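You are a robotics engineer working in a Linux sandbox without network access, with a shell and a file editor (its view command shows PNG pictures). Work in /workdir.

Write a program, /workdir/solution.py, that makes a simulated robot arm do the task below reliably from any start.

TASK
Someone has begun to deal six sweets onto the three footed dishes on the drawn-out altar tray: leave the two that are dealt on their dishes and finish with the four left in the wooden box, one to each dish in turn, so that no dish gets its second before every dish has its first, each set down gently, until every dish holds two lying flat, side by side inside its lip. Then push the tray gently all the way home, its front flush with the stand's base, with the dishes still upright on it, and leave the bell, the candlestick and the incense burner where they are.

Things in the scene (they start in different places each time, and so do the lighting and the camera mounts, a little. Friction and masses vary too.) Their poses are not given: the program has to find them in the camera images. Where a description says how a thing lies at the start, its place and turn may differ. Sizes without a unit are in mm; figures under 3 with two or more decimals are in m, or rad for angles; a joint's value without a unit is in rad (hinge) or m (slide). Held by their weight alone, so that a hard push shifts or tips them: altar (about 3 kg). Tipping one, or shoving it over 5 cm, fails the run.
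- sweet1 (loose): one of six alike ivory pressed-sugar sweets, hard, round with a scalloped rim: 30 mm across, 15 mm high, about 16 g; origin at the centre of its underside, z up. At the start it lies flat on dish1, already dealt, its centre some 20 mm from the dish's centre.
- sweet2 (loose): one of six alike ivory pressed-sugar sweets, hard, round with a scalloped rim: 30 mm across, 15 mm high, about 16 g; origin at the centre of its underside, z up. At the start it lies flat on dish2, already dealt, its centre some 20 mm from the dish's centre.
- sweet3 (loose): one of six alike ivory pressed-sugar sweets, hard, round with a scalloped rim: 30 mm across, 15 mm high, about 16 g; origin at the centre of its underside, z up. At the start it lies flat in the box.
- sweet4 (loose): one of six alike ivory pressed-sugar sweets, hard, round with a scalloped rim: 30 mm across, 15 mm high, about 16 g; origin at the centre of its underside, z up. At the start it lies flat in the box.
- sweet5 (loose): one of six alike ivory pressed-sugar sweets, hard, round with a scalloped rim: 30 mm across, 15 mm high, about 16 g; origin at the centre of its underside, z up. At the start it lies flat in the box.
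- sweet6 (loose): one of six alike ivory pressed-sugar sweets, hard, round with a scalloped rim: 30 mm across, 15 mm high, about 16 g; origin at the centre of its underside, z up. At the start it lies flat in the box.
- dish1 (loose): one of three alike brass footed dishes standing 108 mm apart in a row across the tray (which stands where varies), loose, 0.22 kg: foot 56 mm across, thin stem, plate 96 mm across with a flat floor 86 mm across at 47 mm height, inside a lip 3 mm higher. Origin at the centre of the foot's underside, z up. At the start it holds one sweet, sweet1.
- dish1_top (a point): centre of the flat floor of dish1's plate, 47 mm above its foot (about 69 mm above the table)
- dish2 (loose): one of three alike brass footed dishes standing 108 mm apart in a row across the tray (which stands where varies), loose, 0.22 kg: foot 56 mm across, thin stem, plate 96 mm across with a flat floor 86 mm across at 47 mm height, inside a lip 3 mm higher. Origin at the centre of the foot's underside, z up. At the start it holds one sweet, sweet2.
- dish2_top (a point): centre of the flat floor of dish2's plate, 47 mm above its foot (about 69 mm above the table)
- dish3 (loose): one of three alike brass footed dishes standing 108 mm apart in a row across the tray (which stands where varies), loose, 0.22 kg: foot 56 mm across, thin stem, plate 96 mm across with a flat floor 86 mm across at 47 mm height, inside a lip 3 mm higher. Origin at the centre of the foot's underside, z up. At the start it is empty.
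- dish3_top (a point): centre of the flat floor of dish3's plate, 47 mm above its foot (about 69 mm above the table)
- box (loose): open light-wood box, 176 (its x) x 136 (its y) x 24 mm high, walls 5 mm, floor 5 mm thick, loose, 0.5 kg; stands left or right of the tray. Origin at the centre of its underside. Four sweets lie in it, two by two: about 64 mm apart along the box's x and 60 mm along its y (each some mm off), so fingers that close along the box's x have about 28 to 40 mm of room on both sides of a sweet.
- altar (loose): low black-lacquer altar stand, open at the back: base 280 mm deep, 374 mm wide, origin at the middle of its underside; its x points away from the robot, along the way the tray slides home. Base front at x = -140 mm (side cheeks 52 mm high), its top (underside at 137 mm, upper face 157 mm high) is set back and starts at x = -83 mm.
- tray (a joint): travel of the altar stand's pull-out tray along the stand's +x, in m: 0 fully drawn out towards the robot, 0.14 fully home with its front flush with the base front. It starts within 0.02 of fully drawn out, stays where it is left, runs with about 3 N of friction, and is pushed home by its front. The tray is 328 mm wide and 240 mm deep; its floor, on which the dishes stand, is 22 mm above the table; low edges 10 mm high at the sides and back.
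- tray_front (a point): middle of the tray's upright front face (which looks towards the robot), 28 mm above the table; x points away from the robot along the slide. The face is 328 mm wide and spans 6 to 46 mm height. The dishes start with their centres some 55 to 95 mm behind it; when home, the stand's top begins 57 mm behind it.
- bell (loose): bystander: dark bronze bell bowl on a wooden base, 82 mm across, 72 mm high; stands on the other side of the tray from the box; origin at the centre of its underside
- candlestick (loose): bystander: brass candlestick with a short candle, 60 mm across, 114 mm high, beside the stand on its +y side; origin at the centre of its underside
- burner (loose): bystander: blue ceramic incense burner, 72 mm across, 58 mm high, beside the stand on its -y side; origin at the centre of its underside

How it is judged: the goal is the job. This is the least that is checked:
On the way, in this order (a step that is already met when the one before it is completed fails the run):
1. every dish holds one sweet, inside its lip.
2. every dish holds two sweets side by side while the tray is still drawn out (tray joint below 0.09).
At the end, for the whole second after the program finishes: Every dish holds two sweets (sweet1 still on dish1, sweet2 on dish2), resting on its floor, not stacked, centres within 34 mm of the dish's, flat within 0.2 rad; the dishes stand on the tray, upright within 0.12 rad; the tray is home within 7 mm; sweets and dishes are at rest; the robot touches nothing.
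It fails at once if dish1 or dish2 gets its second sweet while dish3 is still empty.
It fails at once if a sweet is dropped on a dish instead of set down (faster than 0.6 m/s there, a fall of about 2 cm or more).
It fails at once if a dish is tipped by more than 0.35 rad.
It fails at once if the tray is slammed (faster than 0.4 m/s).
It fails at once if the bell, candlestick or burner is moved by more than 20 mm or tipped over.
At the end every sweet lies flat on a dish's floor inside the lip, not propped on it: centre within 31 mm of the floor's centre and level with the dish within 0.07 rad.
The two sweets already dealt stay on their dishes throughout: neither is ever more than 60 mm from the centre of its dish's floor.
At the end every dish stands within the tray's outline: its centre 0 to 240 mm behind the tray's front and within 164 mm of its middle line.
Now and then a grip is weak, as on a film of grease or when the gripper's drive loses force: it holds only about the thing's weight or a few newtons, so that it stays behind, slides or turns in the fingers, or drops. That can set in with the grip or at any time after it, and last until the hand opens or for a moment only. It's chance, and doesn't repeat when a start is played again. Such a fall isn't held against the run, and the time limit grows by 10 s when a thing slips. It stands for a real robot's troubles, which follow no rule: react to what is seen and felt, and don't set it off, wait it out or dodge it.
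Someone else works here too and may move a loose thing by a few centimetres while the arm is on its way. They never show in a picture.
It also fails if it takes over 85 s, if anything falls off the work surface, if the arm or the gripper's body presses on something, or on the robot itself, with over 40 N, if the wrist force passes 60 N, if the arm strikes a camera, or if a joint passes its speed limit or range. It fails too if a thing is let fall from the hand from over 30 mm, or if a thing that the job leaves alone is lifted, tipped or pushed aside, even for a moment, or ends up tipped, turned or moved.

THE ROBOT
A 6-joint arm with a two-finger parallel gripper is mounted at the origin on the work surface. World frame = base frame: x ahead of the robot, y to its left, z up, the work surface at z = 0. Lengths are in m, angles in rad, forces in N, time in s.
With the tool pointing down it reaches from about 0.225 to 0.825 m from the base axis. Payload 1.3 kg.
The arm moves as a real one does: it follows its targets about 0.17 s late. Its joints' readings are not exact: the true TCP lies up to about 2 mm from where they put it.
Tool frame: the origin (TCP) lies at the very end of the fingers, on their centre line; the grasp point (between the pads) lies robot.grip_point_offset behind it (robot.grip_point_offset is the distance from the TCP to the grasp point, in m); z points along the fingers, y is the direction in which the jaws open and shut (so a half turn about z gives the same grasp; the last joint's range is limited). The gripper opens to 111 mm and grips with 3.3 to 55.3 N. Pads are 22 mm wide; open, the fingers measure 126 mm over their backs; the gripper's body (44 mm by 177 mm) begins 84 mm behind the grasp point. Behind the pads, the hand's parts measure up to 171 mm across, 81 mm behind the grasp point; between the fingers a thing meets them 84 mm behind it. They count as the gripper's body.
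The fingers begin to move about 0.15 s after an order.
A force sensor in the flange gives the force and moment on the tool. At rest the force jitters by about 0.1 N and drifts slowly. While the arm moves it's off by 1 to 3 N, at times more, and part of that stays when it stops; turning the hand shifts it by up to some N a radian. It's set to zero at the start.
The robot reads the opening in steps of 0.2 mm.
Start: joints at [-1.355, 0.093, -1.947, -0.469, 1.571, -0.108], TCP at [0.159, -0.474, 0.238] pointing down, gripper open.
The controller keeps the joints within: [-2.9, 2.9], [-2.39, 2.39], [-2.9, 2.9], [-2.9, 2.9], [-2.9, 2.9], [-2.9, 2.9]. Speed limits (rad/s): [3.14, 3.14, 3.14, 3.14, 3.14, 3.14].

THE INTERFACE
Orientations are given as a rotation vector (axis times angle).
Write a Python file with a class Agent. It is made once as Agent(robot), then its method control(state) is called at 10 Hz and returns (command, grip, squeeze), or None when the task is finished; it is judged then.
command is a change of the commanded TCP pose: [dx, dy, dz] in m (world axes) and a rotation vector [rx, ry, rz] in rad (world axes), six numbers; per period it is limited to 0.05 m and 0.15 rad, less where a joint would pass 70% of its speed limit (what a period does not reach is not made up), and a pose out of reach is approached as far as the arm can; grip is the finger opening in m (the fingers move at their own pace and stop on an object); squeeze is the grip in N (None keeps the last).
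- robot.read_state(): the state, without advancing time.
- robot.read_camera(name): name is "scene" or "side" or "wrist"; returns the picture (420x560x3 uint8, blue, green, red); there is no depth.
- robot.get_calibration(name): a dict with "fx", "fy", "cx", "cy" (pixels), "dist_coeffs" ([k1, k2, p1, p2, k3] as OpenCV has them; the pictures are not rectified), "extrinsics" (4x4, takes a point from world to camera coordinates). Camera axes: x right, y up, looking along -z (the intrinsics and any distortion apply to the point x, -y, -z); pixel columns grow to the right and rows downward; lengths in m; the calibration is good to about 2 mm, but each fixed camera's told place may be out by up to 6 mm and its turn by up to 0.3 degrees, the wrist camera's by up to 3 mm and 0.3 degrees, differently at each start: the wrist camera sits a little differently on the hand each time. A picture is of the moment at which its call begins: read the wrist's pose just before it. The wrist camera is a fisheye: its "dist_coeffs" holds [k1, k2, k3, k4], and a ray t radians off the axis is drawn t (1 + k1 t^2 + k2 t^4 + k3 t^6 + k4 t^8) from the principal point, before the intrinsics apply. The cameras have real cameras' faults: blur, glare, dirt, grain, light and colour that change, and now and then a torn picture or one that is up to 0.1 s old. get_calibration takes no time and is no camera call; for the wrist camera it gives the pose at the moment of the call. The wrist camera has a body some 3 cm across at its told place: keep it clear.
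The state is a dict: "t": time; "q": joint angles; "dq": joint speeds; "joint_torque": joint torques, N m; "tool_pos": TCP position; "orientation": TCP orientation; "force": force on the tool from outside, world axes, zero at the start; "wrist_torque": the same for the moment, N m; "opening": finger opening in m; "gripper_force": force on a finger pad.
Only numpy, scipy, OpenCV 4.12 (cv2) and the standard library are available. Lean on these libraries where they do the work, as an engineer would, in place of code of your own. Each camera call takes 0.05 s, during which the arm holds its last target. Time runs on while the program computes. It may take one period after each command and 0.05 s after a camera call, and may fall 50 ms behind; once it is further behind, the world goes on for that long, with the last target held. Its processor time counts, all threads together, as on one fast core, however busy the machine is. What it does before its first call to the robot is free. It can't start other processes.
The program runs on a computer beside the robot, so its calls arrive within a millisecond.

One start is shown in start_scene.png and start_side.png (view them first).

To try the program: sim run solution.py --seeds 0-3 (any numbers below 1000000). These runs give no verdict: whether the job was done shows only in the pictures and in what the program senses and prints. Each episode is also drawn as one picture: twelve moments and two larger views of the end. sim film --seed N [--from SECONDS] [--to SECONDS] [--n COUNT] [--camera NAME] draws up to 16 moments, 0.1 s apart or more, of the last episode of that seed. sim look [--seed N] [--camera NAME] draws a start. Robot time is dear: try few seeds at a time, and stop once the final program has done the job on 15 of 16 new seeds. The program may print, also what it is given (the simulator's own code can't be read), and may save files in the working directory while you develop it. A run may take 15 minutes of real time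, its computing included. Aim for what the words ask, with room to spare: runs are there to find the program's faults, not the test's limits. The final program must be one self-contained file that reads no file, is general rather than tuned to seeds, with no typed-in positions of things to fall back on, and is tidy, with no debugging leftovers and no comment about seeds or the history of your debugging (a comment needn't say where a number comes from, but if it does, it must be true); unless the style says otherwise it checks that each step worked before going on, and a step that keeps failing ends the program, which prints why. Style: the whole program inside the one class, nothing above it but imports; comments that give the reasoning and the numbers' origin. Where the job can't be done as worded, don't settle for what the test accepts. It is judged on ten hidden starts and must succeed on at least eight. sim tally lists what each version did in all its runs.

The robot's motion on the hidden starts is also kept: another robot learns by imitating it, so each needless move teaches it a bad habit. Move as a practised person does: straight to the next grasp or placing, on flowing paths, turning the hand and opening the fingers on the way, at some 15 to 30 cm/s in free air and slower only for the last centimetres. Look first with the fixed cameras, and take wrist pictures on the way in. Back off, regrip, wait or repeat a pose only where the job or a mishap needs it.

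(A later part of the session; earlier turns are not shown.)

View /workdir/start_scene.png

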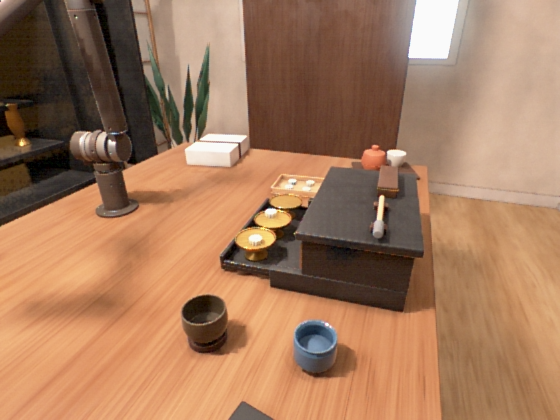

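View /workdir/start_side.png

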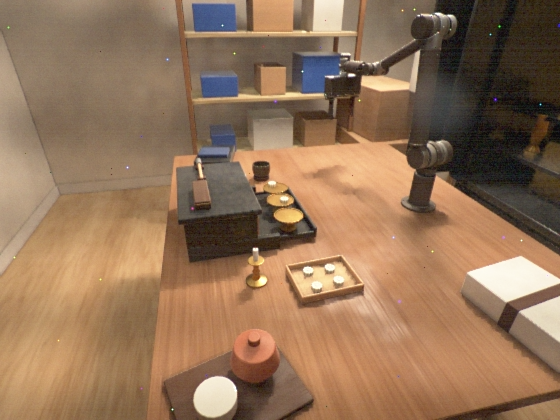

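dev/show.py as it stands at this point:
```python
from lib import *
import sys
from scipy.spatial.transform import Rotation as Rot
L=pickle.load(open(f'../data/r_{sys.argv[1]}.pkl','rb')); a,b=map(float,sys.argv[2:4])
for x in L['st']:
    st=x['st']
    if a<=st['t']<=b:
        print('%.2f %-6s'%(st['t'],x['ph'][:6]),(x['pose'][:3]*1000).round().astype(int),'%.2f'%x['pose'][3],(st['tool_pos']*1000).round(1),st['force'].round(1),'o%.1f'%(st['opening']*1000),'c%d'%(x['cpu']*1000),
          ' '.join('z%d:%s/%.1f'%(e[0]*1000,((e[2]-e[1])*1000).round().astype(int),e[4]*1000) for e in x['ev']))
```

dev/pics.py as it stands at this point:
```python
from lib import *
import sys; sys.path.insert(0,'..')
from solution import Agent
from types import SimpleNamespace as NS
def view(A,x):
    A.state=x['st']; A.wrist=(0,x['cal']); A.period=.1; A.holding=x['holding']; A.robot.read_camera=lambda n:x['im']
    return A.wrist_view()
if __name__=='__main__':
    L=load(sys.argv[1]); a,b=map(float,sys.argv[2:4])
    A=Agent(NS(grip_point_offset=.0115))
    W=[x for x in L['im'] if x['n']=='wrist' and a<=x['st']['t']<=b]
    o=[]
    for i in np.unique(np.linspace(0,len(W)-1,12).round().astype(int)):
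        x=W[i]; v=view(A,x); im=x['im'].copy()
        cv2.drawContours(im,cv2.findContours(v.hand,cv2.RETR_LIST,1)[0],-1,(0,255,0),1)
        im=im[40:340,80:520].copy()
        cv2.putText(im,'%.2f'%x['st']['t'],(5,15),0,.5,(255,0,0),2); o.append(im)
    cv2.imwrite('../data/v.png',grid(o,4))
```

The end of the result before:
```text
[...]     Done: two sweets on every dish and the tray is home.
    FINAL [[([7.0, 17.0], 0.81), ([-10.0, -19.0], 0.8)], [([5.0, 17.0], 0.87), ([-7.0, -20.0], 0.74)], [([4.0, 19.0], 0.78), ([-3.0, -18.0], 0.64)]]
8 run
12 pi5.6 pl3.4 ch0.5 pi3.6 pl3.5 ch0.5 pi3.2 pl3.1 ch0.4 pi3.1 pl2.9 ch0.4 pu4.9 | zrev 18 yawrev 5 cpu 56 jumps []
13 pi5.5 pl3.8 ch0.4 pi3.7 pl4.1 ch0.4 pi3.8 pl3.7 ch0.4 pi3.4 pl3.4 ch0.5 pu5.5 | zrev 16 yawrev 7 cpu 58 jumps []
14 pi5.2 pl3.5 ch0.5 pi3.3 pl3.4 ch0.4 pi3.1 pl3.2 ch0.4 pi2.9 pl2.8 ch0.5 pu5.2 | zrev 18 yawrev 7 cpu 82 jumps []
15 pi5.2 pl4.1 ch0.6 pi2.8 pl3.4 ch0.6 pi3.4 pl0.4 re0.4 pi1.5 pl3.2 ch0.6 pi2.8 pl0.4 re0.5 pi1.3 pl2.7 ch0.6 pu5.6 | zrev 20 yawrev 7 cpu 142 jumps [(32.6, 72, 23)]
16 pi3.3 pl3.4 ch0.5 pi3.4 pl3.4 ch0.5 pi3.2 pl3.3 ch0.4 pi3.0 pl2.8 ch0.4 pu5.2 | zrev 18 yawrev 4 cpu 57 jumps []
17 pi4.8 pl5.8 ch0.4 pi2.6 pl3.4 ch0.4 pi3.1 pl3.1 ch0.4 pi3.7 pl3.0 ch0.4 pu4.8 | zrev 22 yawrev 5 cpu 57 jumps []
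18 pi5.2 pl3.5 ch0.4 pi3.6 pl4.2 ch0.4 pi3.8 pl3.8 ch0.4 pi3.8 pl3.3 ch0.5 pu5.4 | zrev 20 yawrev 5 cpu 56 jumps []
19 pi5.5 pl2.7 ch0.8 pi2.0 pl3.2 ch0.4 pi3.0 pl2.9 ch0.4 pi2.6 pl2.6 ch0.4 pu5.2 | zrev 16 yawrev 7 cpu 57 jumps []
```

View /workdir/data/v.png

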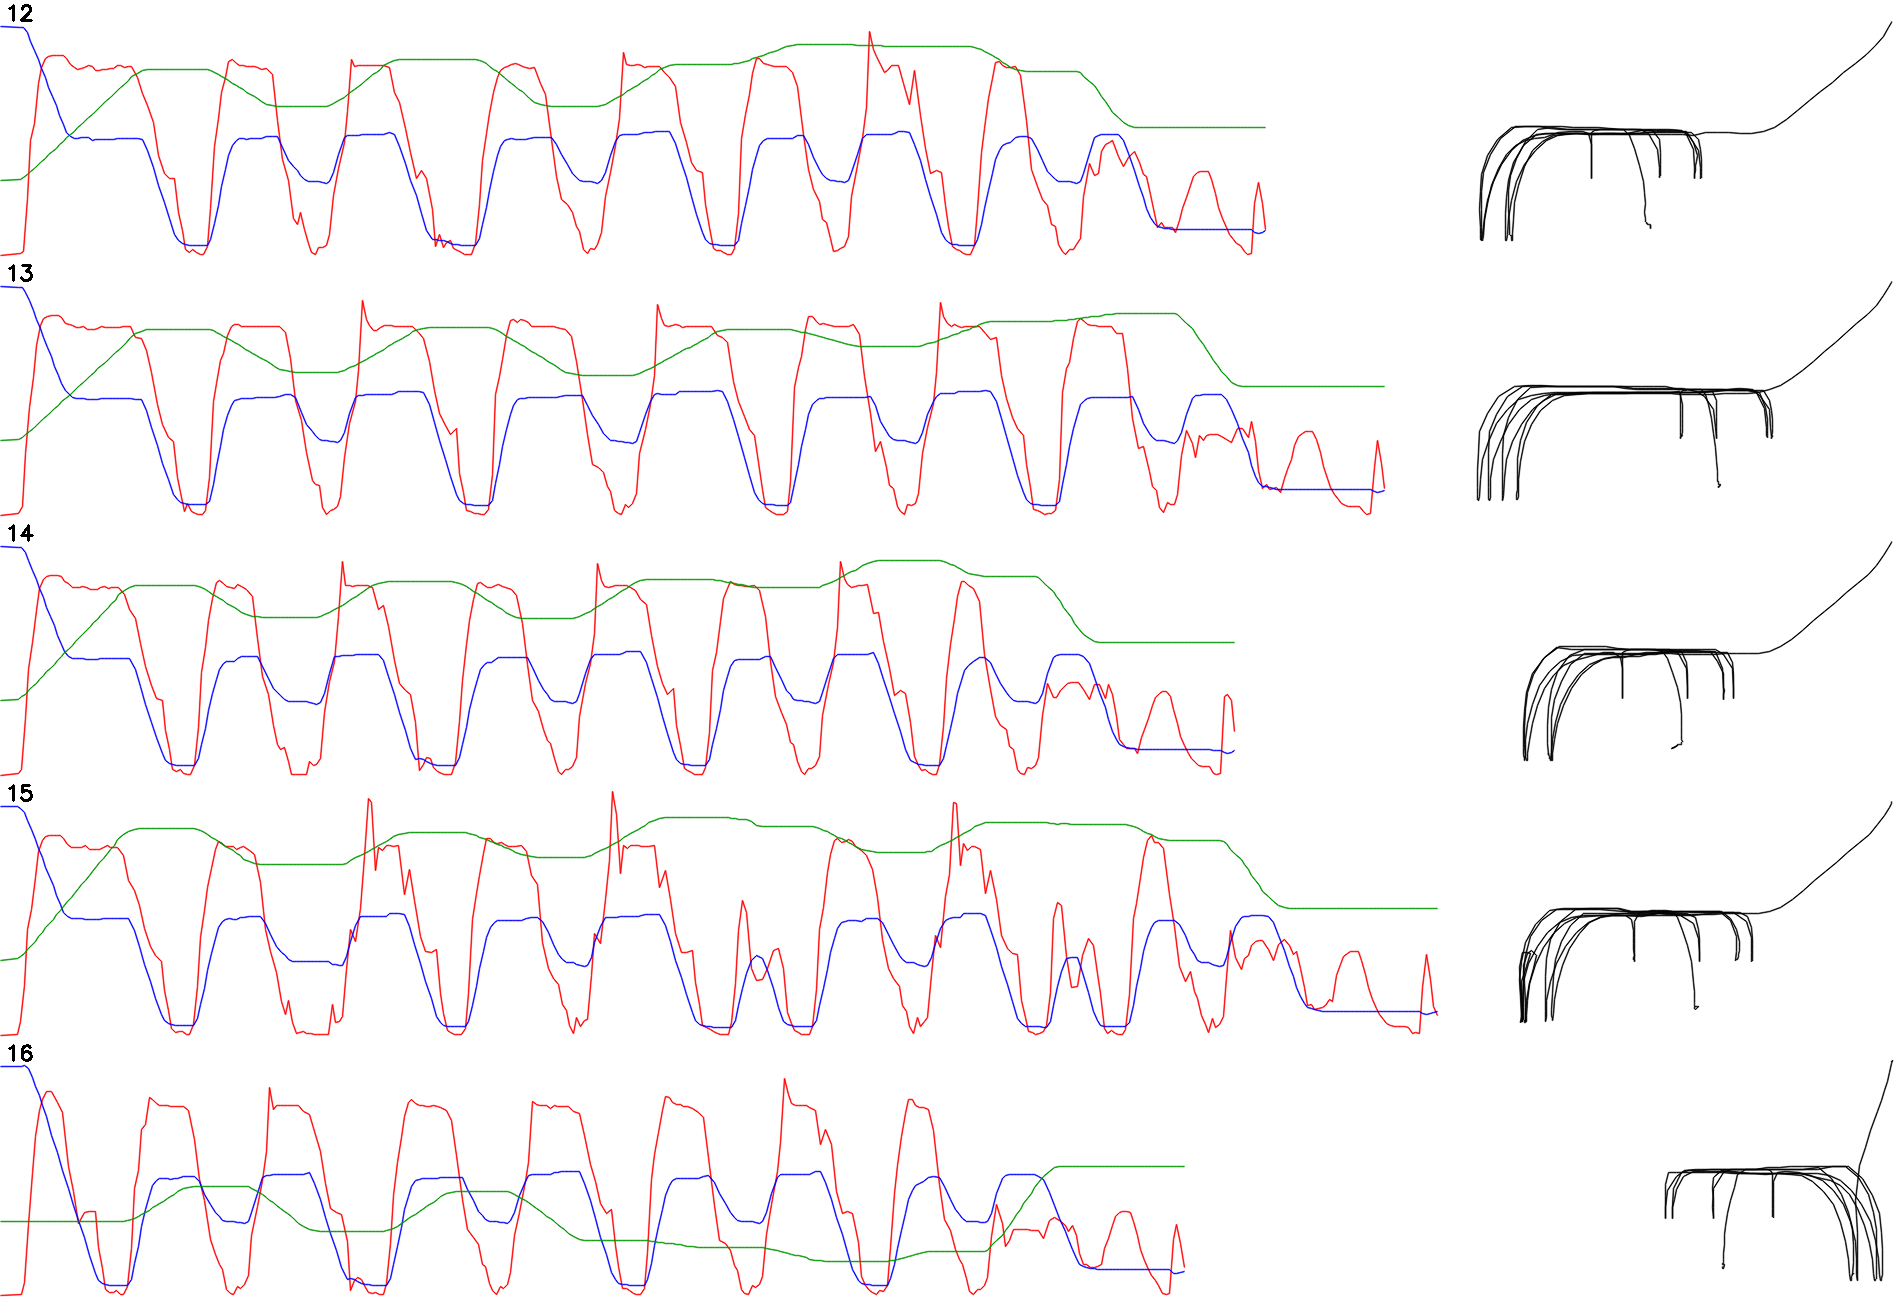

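```bash
cd /workdir/dev; python3 show.py 15 7.3 10.5 | cut -c1-130; echo; python3 show.py 12 11.6 13.2| cut -c1-130; echo; python3 show.py 17 6.3 10.6| cut -c1-150; echo; python3 show.py 14 7.7 8.9 | cut -c1-100; python3 pics.py 17 5 10.5
```

View /workdir/data/v.png

```text
7.38 place  [ 563 -132   86] 0.90 [ 554.9 -112.3  112. ] [-3.8 -4.7  0.4] o29.4 c29 z72:[ 0 -1]/2.2 z72:[ 1 -4]/2.1 z72:[ 1 -1]/2.
7.53 place  [ 564 -131   79] 0.90 [ 559.4 -125.1  100.4] [-3.9 -1.5  0.2] o29.4 c38 z72:[0 2]/1.4 z72:[1 1]/1.7 z72:[1 0]/2.0 z46:
7.67 place  [ 563 -128   74] 0.90 [ 561.9 -131.4   89. ] [-4.5 -2.8 -0.6] o29.4 c28 z72:[0 5]/1.1 z72:[-1  5]/1.3 z72:[1 2]/1.7 z4
7.83 place  [ 563 -128   72] 0.90 [ 565.2 -131.3   82.6] [-3.5 -2.4 -0.2] o29.4 c2 
7.92 place  [ 563 -128   72] 0.90 [ 566.4 -131.6   80. ] [-3.  -2.4  1. ] o29.4 c1 
8.03 place  [ 563 -128   72] 0.90 [ 564.5 -131.1   75.3] [-3.8 -2.1  0. ] o29.4 c2 
8.12 place  [ 563 -128   72] 0.90 [ 564.1 -130.5   73.7] [-3.8 -1.8  1.9] o29.4 c1 
8.22 place  [ 563 -128   72] 0.90 [ 564.3 -130.4   73.7] [-3.1 -2.6  2. ] o29.4 c2 
8.32 place  [ 563 -128   72] 0.90 [ 564.4 -130.    73.7] [-3.3 -2.4  2.7] o29.4 c2 
8.43 place  [ 563 -128   72] 0.90 [ 564.5 -129.5   73.7] [-3.4 -2.7  2.8] o29.4 c2 
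8.53 place  [ 563 -128   72] 0.90 [ 564.5 -129.3   73.7] [-3.5 -3.3  3.6] o29.4 c2 
8.62 place  [ 563 -128   72] 0.90 [ 564.5 -129.2   73.7] [-3.4 -2.7  4.3] o29.4 c2 
8.72 place  [ 563 -128   72] 0.90 [ 564.6 -129.1   73.7] [-3.5 -2.7  4.7] o29.4 c3 
8.82 place  [ 563 -128   72] 0.90 [ 564.6 -129.1   73.7] [-3.6 -3.   5.5] o29.4 c3 
8.93 place  [ 563 -128   72] 0.90 [ 564.6 -129.    73.6] [-3.9 -3.2  6.3] o29.4 c1 
9.03 place  [ 563 -128   75] 0.90 [ 564.6 -129.    73.6] [-3.6 -3.5  7. ] o29.4 c0 
9.12 place  [ 563 -128   75] 0.90 [ 564.6 -129.    73.6] [-2.6 -3.5  8. ] o29.4 c0 
9.22 place  [ 563 -128   75] 0.90 [ 562.3 -126.9   70.6] [-3.3 -2.   0. ] o33.0 c0 
9.32 check_ [ 563 -128   81] 0.90 [ 561.7 -125.1   70.3] [-1.8 -3.   0.6] o40.8 c4 
9.43 check_ [ 563 -128   93] 0.90 [ 560.4 -124.2   69.2] [-4.2 -1.6  0.6] o41.9 c0 
9.53 check_ [ 563 -123  106] 0.91 [ 557.7 -124.1   69.1] [-3.3 -1.7 -1.2] o41.9 c0 
9.62 check_ [ 562 -111  114] 0.93 [ 558.  -124.6   78.4] [-4.1 -2.1 -1. ] o41.9 c0 
9.72 check_ [559 -82 118] 0.98 [ 559.7 -124.9   93.3] [-4.1 -2.5  0.5] o41.9 c35 z72:[1 3]/1.1 z72:[-1  3]/1.0 z72:[0 2]/1.5 z46:[
9.88 pick   [556 -42 118] 1.05 [ 560.9 -112.6  109. ] [-2.8 -2.8 -0.8] o41.9 c74 z72:[0 1]/1.0 z72:[0 1]/1.1 z72:[-1  1]/1.5 z46:[
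10.03 pick   [554 -15 118] 1.09 [562.9 -87.3 118.5] [-2.4 -2.1  1. ] o41.9 c13 z1:[0 0]/0.8
10.12 pick   [552  12 118] 1.14 [559.3 -62.1 118.3] [-4.5 -4.  -0.2] o45.5 c14 z1:[0 0]/0.8
10.22 pick   [549  39 118] 1.18 [556.8 -28.3 118.2] [-4.  -3.1  0.9] o51.3 c5 z1:[0 0]/0.8
10.32 pick   [547  66 118] 1.23 [554.6   4.8 118.4] [-3.9 -1.   0.2] o52.0 c7 z1:[0 0]/0.8
10.43 pick   [545  93 118] 1.27 [551.7  28.1 118.4] [-3.  -3.3 -0.5] o52.0 c4 z1:[0 0]/0.8

11.71 pick   [358 374   9] 1.46 [356.2 380.8  41.1] [ 1.5  0.3 -0.1] o52.0 c43 z24:[-1  0]/1.0 z1:[0 0]/0.8
11.86 pick   [358 374  18] 1.46 [356.5 379.8  24.9] [ 1.9  0.1 -1. ] o52.0 c47 z24:[-1  0]/0.9 z1:[0 0]/0.9
12.01 pick   [358 374  18] 1.46 [355.6 378.3  15.2] [ 2.5  0.  -1.3] o52.0 c2 
12.11 pick   [358 374  12] 1.46 [356.6 378.1  15.8] [2.2 1.1 0.1] o52.0 c2 
12.21 pick   [358 374   9] 1.46 [356.1 375.6  14.3] [ 1.4 -0.1 -0.8] o52.0 c4 
12.31 pick   [358 374   9] 1.46 [356.8 374.8  14.2] [ 2.1  0.4 -1.5] o52.0 c0 
12.41 pick   [358 374   9] 1.46 [358.5 375.2  13.8] [ 0.9  0.5 -0.5] o52.0 c1 
12.51 pick   [358 374   9] 1.46 [358.4 374.5  11.9] [ 2.1  0.6 -0.3] o52.0 c0 
12.61 pick   [358 374   9] 1.46 [358.5 374.3  11. ] [ 1.7  0.8 -0.2] o52.0 c0 
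12.71 pick   [358 374   9] 1.46 [358.3 374.2  10.3] [ 1.3  1.1 -0.4] o48.6 c0 
12.81 pick   [358 374   9] 1.46 [358.3 374.1  10. ] [ 1.5  1.4 -0.3] o34.8 c0 
12.91 pick   [358 374   9] 1.46 [358.3 374.1   9.9] [1.6 1.3 0.1] o29.4 c0 
13.01 place  [358 374  15] 1.46 [358.4 374.1   9.9] [1.5 0.9 0.4] o29.4 c8 
13.11 place  [358 374  27] 1.46 [358.4 374.1   9.9] [2.  1.  0.3] o29.4 c2 

6.43 place  [550   1  85] 1.01 [550.5   0.1  89. ] [-0.7 -3.7 -0.5] o29.4 c24 z72:[0 1]/1.1 z46:[0 0]/1.5
6.58 place  [550   1  85] 1.01 [551.9   0.2  87.6] [-0.6 -3.  -0.2] o29.4 c21 z72:[0 1]/0.9 z46:[0 0]/1.2
6.73 place  [550   1  85] 1.01 [551.    0.4  86.3] [-1.  -3.9  0.2] o29.4 c20 z72:[0 0]/0.8 z46:[0 0]/1.1
6.88 place  [550   1  85] 1.01 [550.4   0.4  85.7] [-0.7 -3.6 -0.4] o29.4 c20 z72:[0 0]/0.8 z46:[0 0]/1.1
7.03 place  [550   1  98] 1.01 [550.2   0.5  85.5] [-0.5 -4.1 -1.2] o29.4 c24 z72:[0 0]/0.8 z46:[0 0]/1.1
7.18 place  [545   1 125] 0.96 [550.1   0.5  85.4] [ 0.1 -3.9 -0.4] o29.4 c20 z72:[0 0]/0.8 z46:[0 0]/1.0
7.33 place  [535  -1 147] 0.84 [544.9   0.8  89.1] [-0.2 -2.7 -2.6] o29.4 c23 z72:[ 0 -1]/0.9 z46:[0 0]/1.1
7.48 place  [525  -3 159] 0.72 [543.4   1.1 113.9] [ 1.2 -2.8 -0.7] o29.4 c31 z72:[ 0 -1]/1.0 z46:[1 0]/1.2
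7.63 place  [514  -4 160] 0.60 [535.6   2.2 136.5] [-0.1 -2.1  0.2] o29.4 c24 z72:[ 0 -1]/1.1 z46:[1 0]/1.4
7.78 place  [504  -6 160] 0.48 [529.9   1.9 154.8] [ 0.  -2.7  0.5] o29.4 c35 z72:[-5 -3]/3.6 z72:[-1 -2]/1.1 z46:[-3  0]/1.4
7.93 place  [493  -8 160] 0.36 [518.7   0.2 158.2] [-0.1 -1.9  0.2] o29.4 c40 z72:[-1  4]/4.7 z72:[4 1]/2.7 z72:[ 1 -1]/1.2 z46:[2 0]/1.5
8.08 place  [488  -9 147] 0.30 [507.1  -1.8 158.2] [-0.6 -1.8 -0.5] o29.4 c32 z72:[0 0]/3.7 z72:[2 0]/2.3 z72:[ 1 -1]/1.2
8.23 place  [488  -9 134] 0.29 [497.5  -3.8 158.2] [-0.9 -2.7  0.1] o29.4 c29 z72:[-1  0]/3.1 z72:[1 0]/2.0 z72:[ 1 -1]/1.2 z46:[2 0]/1.5
8.38 place  [492  -9 121] 0.34 [490.5  -5.2 150.3] [-1.3 -2.6 -0.3] o29.4 c28 z72:[-3  0]/2.4 z72:[-1  0]/1.7 z72:[ 0 -1]/1.1 z46:[-1  0]/1.4
8.53 place  [501  -8 118] 0.45 [489.1  -6.  139.7] [-2.3 -1.8 -0.8] o29.4 c29 z72:[1 0]/1.8 z72:[1 0]/1.3 z72:[1 0]/1.0 z46:[1 0]/1.2
8.68 place  [512  -6 118] 0.57 [491.6  -6.8 126.3] [-1.8 -1.4 -1.1] o29.4 c31 z72:[0 0]/1.7 z72:[0 0]/1.3 z72:[0 0]/0.9 z46:[0 0]/1.2
8.83 place  [523  -5 118] 0.69 [494.8  -7.2 117. ] [-1.9 -2.1 -0.9] o29.4 c33 z72:[0 0]/1.7 z72:[0 0]/1.3 z72:[0 0]/1.0 z46:[1 0]/1.3
8.98 place  [533  -3 116] 0.81 [506.5  -7.4 117.1] [-2.1 -3.1 -0.3] o29.4 c28 z72:[-1  2]/1.7 z72:[1 0]/1.4 z72:[0 0]/1.0
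9.13 place  [543  -2 104] 0.92 [517.   -6.4 116.9] [-1.6 -2.9  0.3] o29.4 c25 z72:[0 0]/1.4 z72:[0 1]/1.1 z46:[0 0]/1.4
9.28 place  [549  -1  92] 0.99 [527.8  -5.  115.3] [-0.9 -3.5  0.6] o29.4 c24 z72:[0 1]/1.1 z46:[0 0]/1.4
9.43 place  [550   0  82] 1.01 [536.   -3.5 104.8] [-1.9 -3.5  0.2] o29.4 c24 z72:[-1  1]/1.1 z46:[0 0]/1.5
9.58 place  [551   0  76] 1.01 [542.7  -2.4  93.2] [-1.4 -3.7 -0.2] o29.4 c23 z72:[1 2]/1.1 z46:[2 0]/1.5
9.73 place  [551   0  73] 1.01 [546.4  -1.6  83.4] [-1.4 -3.2 -0.5] o29.4 c1 
9.83 place  [551   0  72] 1.01 [548.8  -0.9  79.5] [-1.  -4.7  0.4] o29.4 c2 
9.93 place  [551   0  72] 1.01 [550.1  -0.3  76.1] [-1.2 -3.1  0.3] o29.4 c2 
10.03 place  [551   0  72] 1.01 [551.   -0.1  74.1] [-1.6 -3.5  0.5] o29.4 c1 
10.13 place  [551   0  72] 1.01 [551.7  -0.   73.8] [-1.1 -3.2  1. ] o29.4 c0 
10.23 place  [551   0  72] 1.01 [552.    0.   73.8] [-1.5 -3.4  2. ] o29.4 c0 
10.33 place  [551   0  75] 1.01 [552.1   0.1  73.7] [-1.6 -3.4  2.7] o29.4 c0 
10.43 place  [551   0  75] 1.01 [552.2   0.1  73.7] [-1.7 -3.3  3. ] o29.4 c0 
10.53 place  [551   0  75] 1.01 [551.4   0.2  72.9] [-0.7 -4.2  0.1] o32.8 c0 

7.70 place  [586 -97  72] 0.62 [588.1 -97.6  82.9] [ 1.3  0.3 -1.2] o29.4 c2 
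7.80 place  [586 -97  72] 0.62 [588.9 -97.8  79.3] [-0.1  0.4 -0.6] o29.4 c0 
7.90 place  [586 -97  72] 0.62 [587.9 -97.5  75.5] [ 0.8  0.6 -0.2] o29.4 c1 
8.00 place  [586 -97  72] 0.62 [587.3 -97.3  73.7] [1.  1.4 0.5] o29.4 c1 
8.10 place  [586 -97  72] 0.62 [587.4 -97.4  73.7] [1.2 1.  0.5] o29.4 c4 
8.20 place  [586 -97  72] 0.62 [587.4 -97.4  73.7] [1.5 1.4 1.2] o29.4 c3 
8.30 place  [586 -97  72] 0.62 [587.4 -97.4  73.7] [1.4 1.  1.8] o29.4 c0 
8.40 place  [586 -97  75] 0.62 [587.4 -97.4  73.7] [1.6 1.1 2.5] o29.4 c0 
8.50 place  [586 -97  75] 0.62 [587.4 -97.4  73.7] [1.4 1.1 2.7] o29.4 c0 
8.60 place  [586 -97  75] 0.62 [586.1 -97.1  72.4] [0.8 0.6 0.2] o33.0 c0 
8.70 check_ [586 -97  81] 0.62 [585.  -96.8  71.7] [1.2 0.8 0.2] o40.8 c4 
8.80 check_ [586 -97  93] 0.62 [583.9 -96.6  70.6] [ 0.9  1.  -1.4] o41.9 c0 
8.90 check_ [584 -92 106] 0.63 [582.2 -96.3  72.2] [ 0.7  0.3 -1.5] o41.9 c0
```

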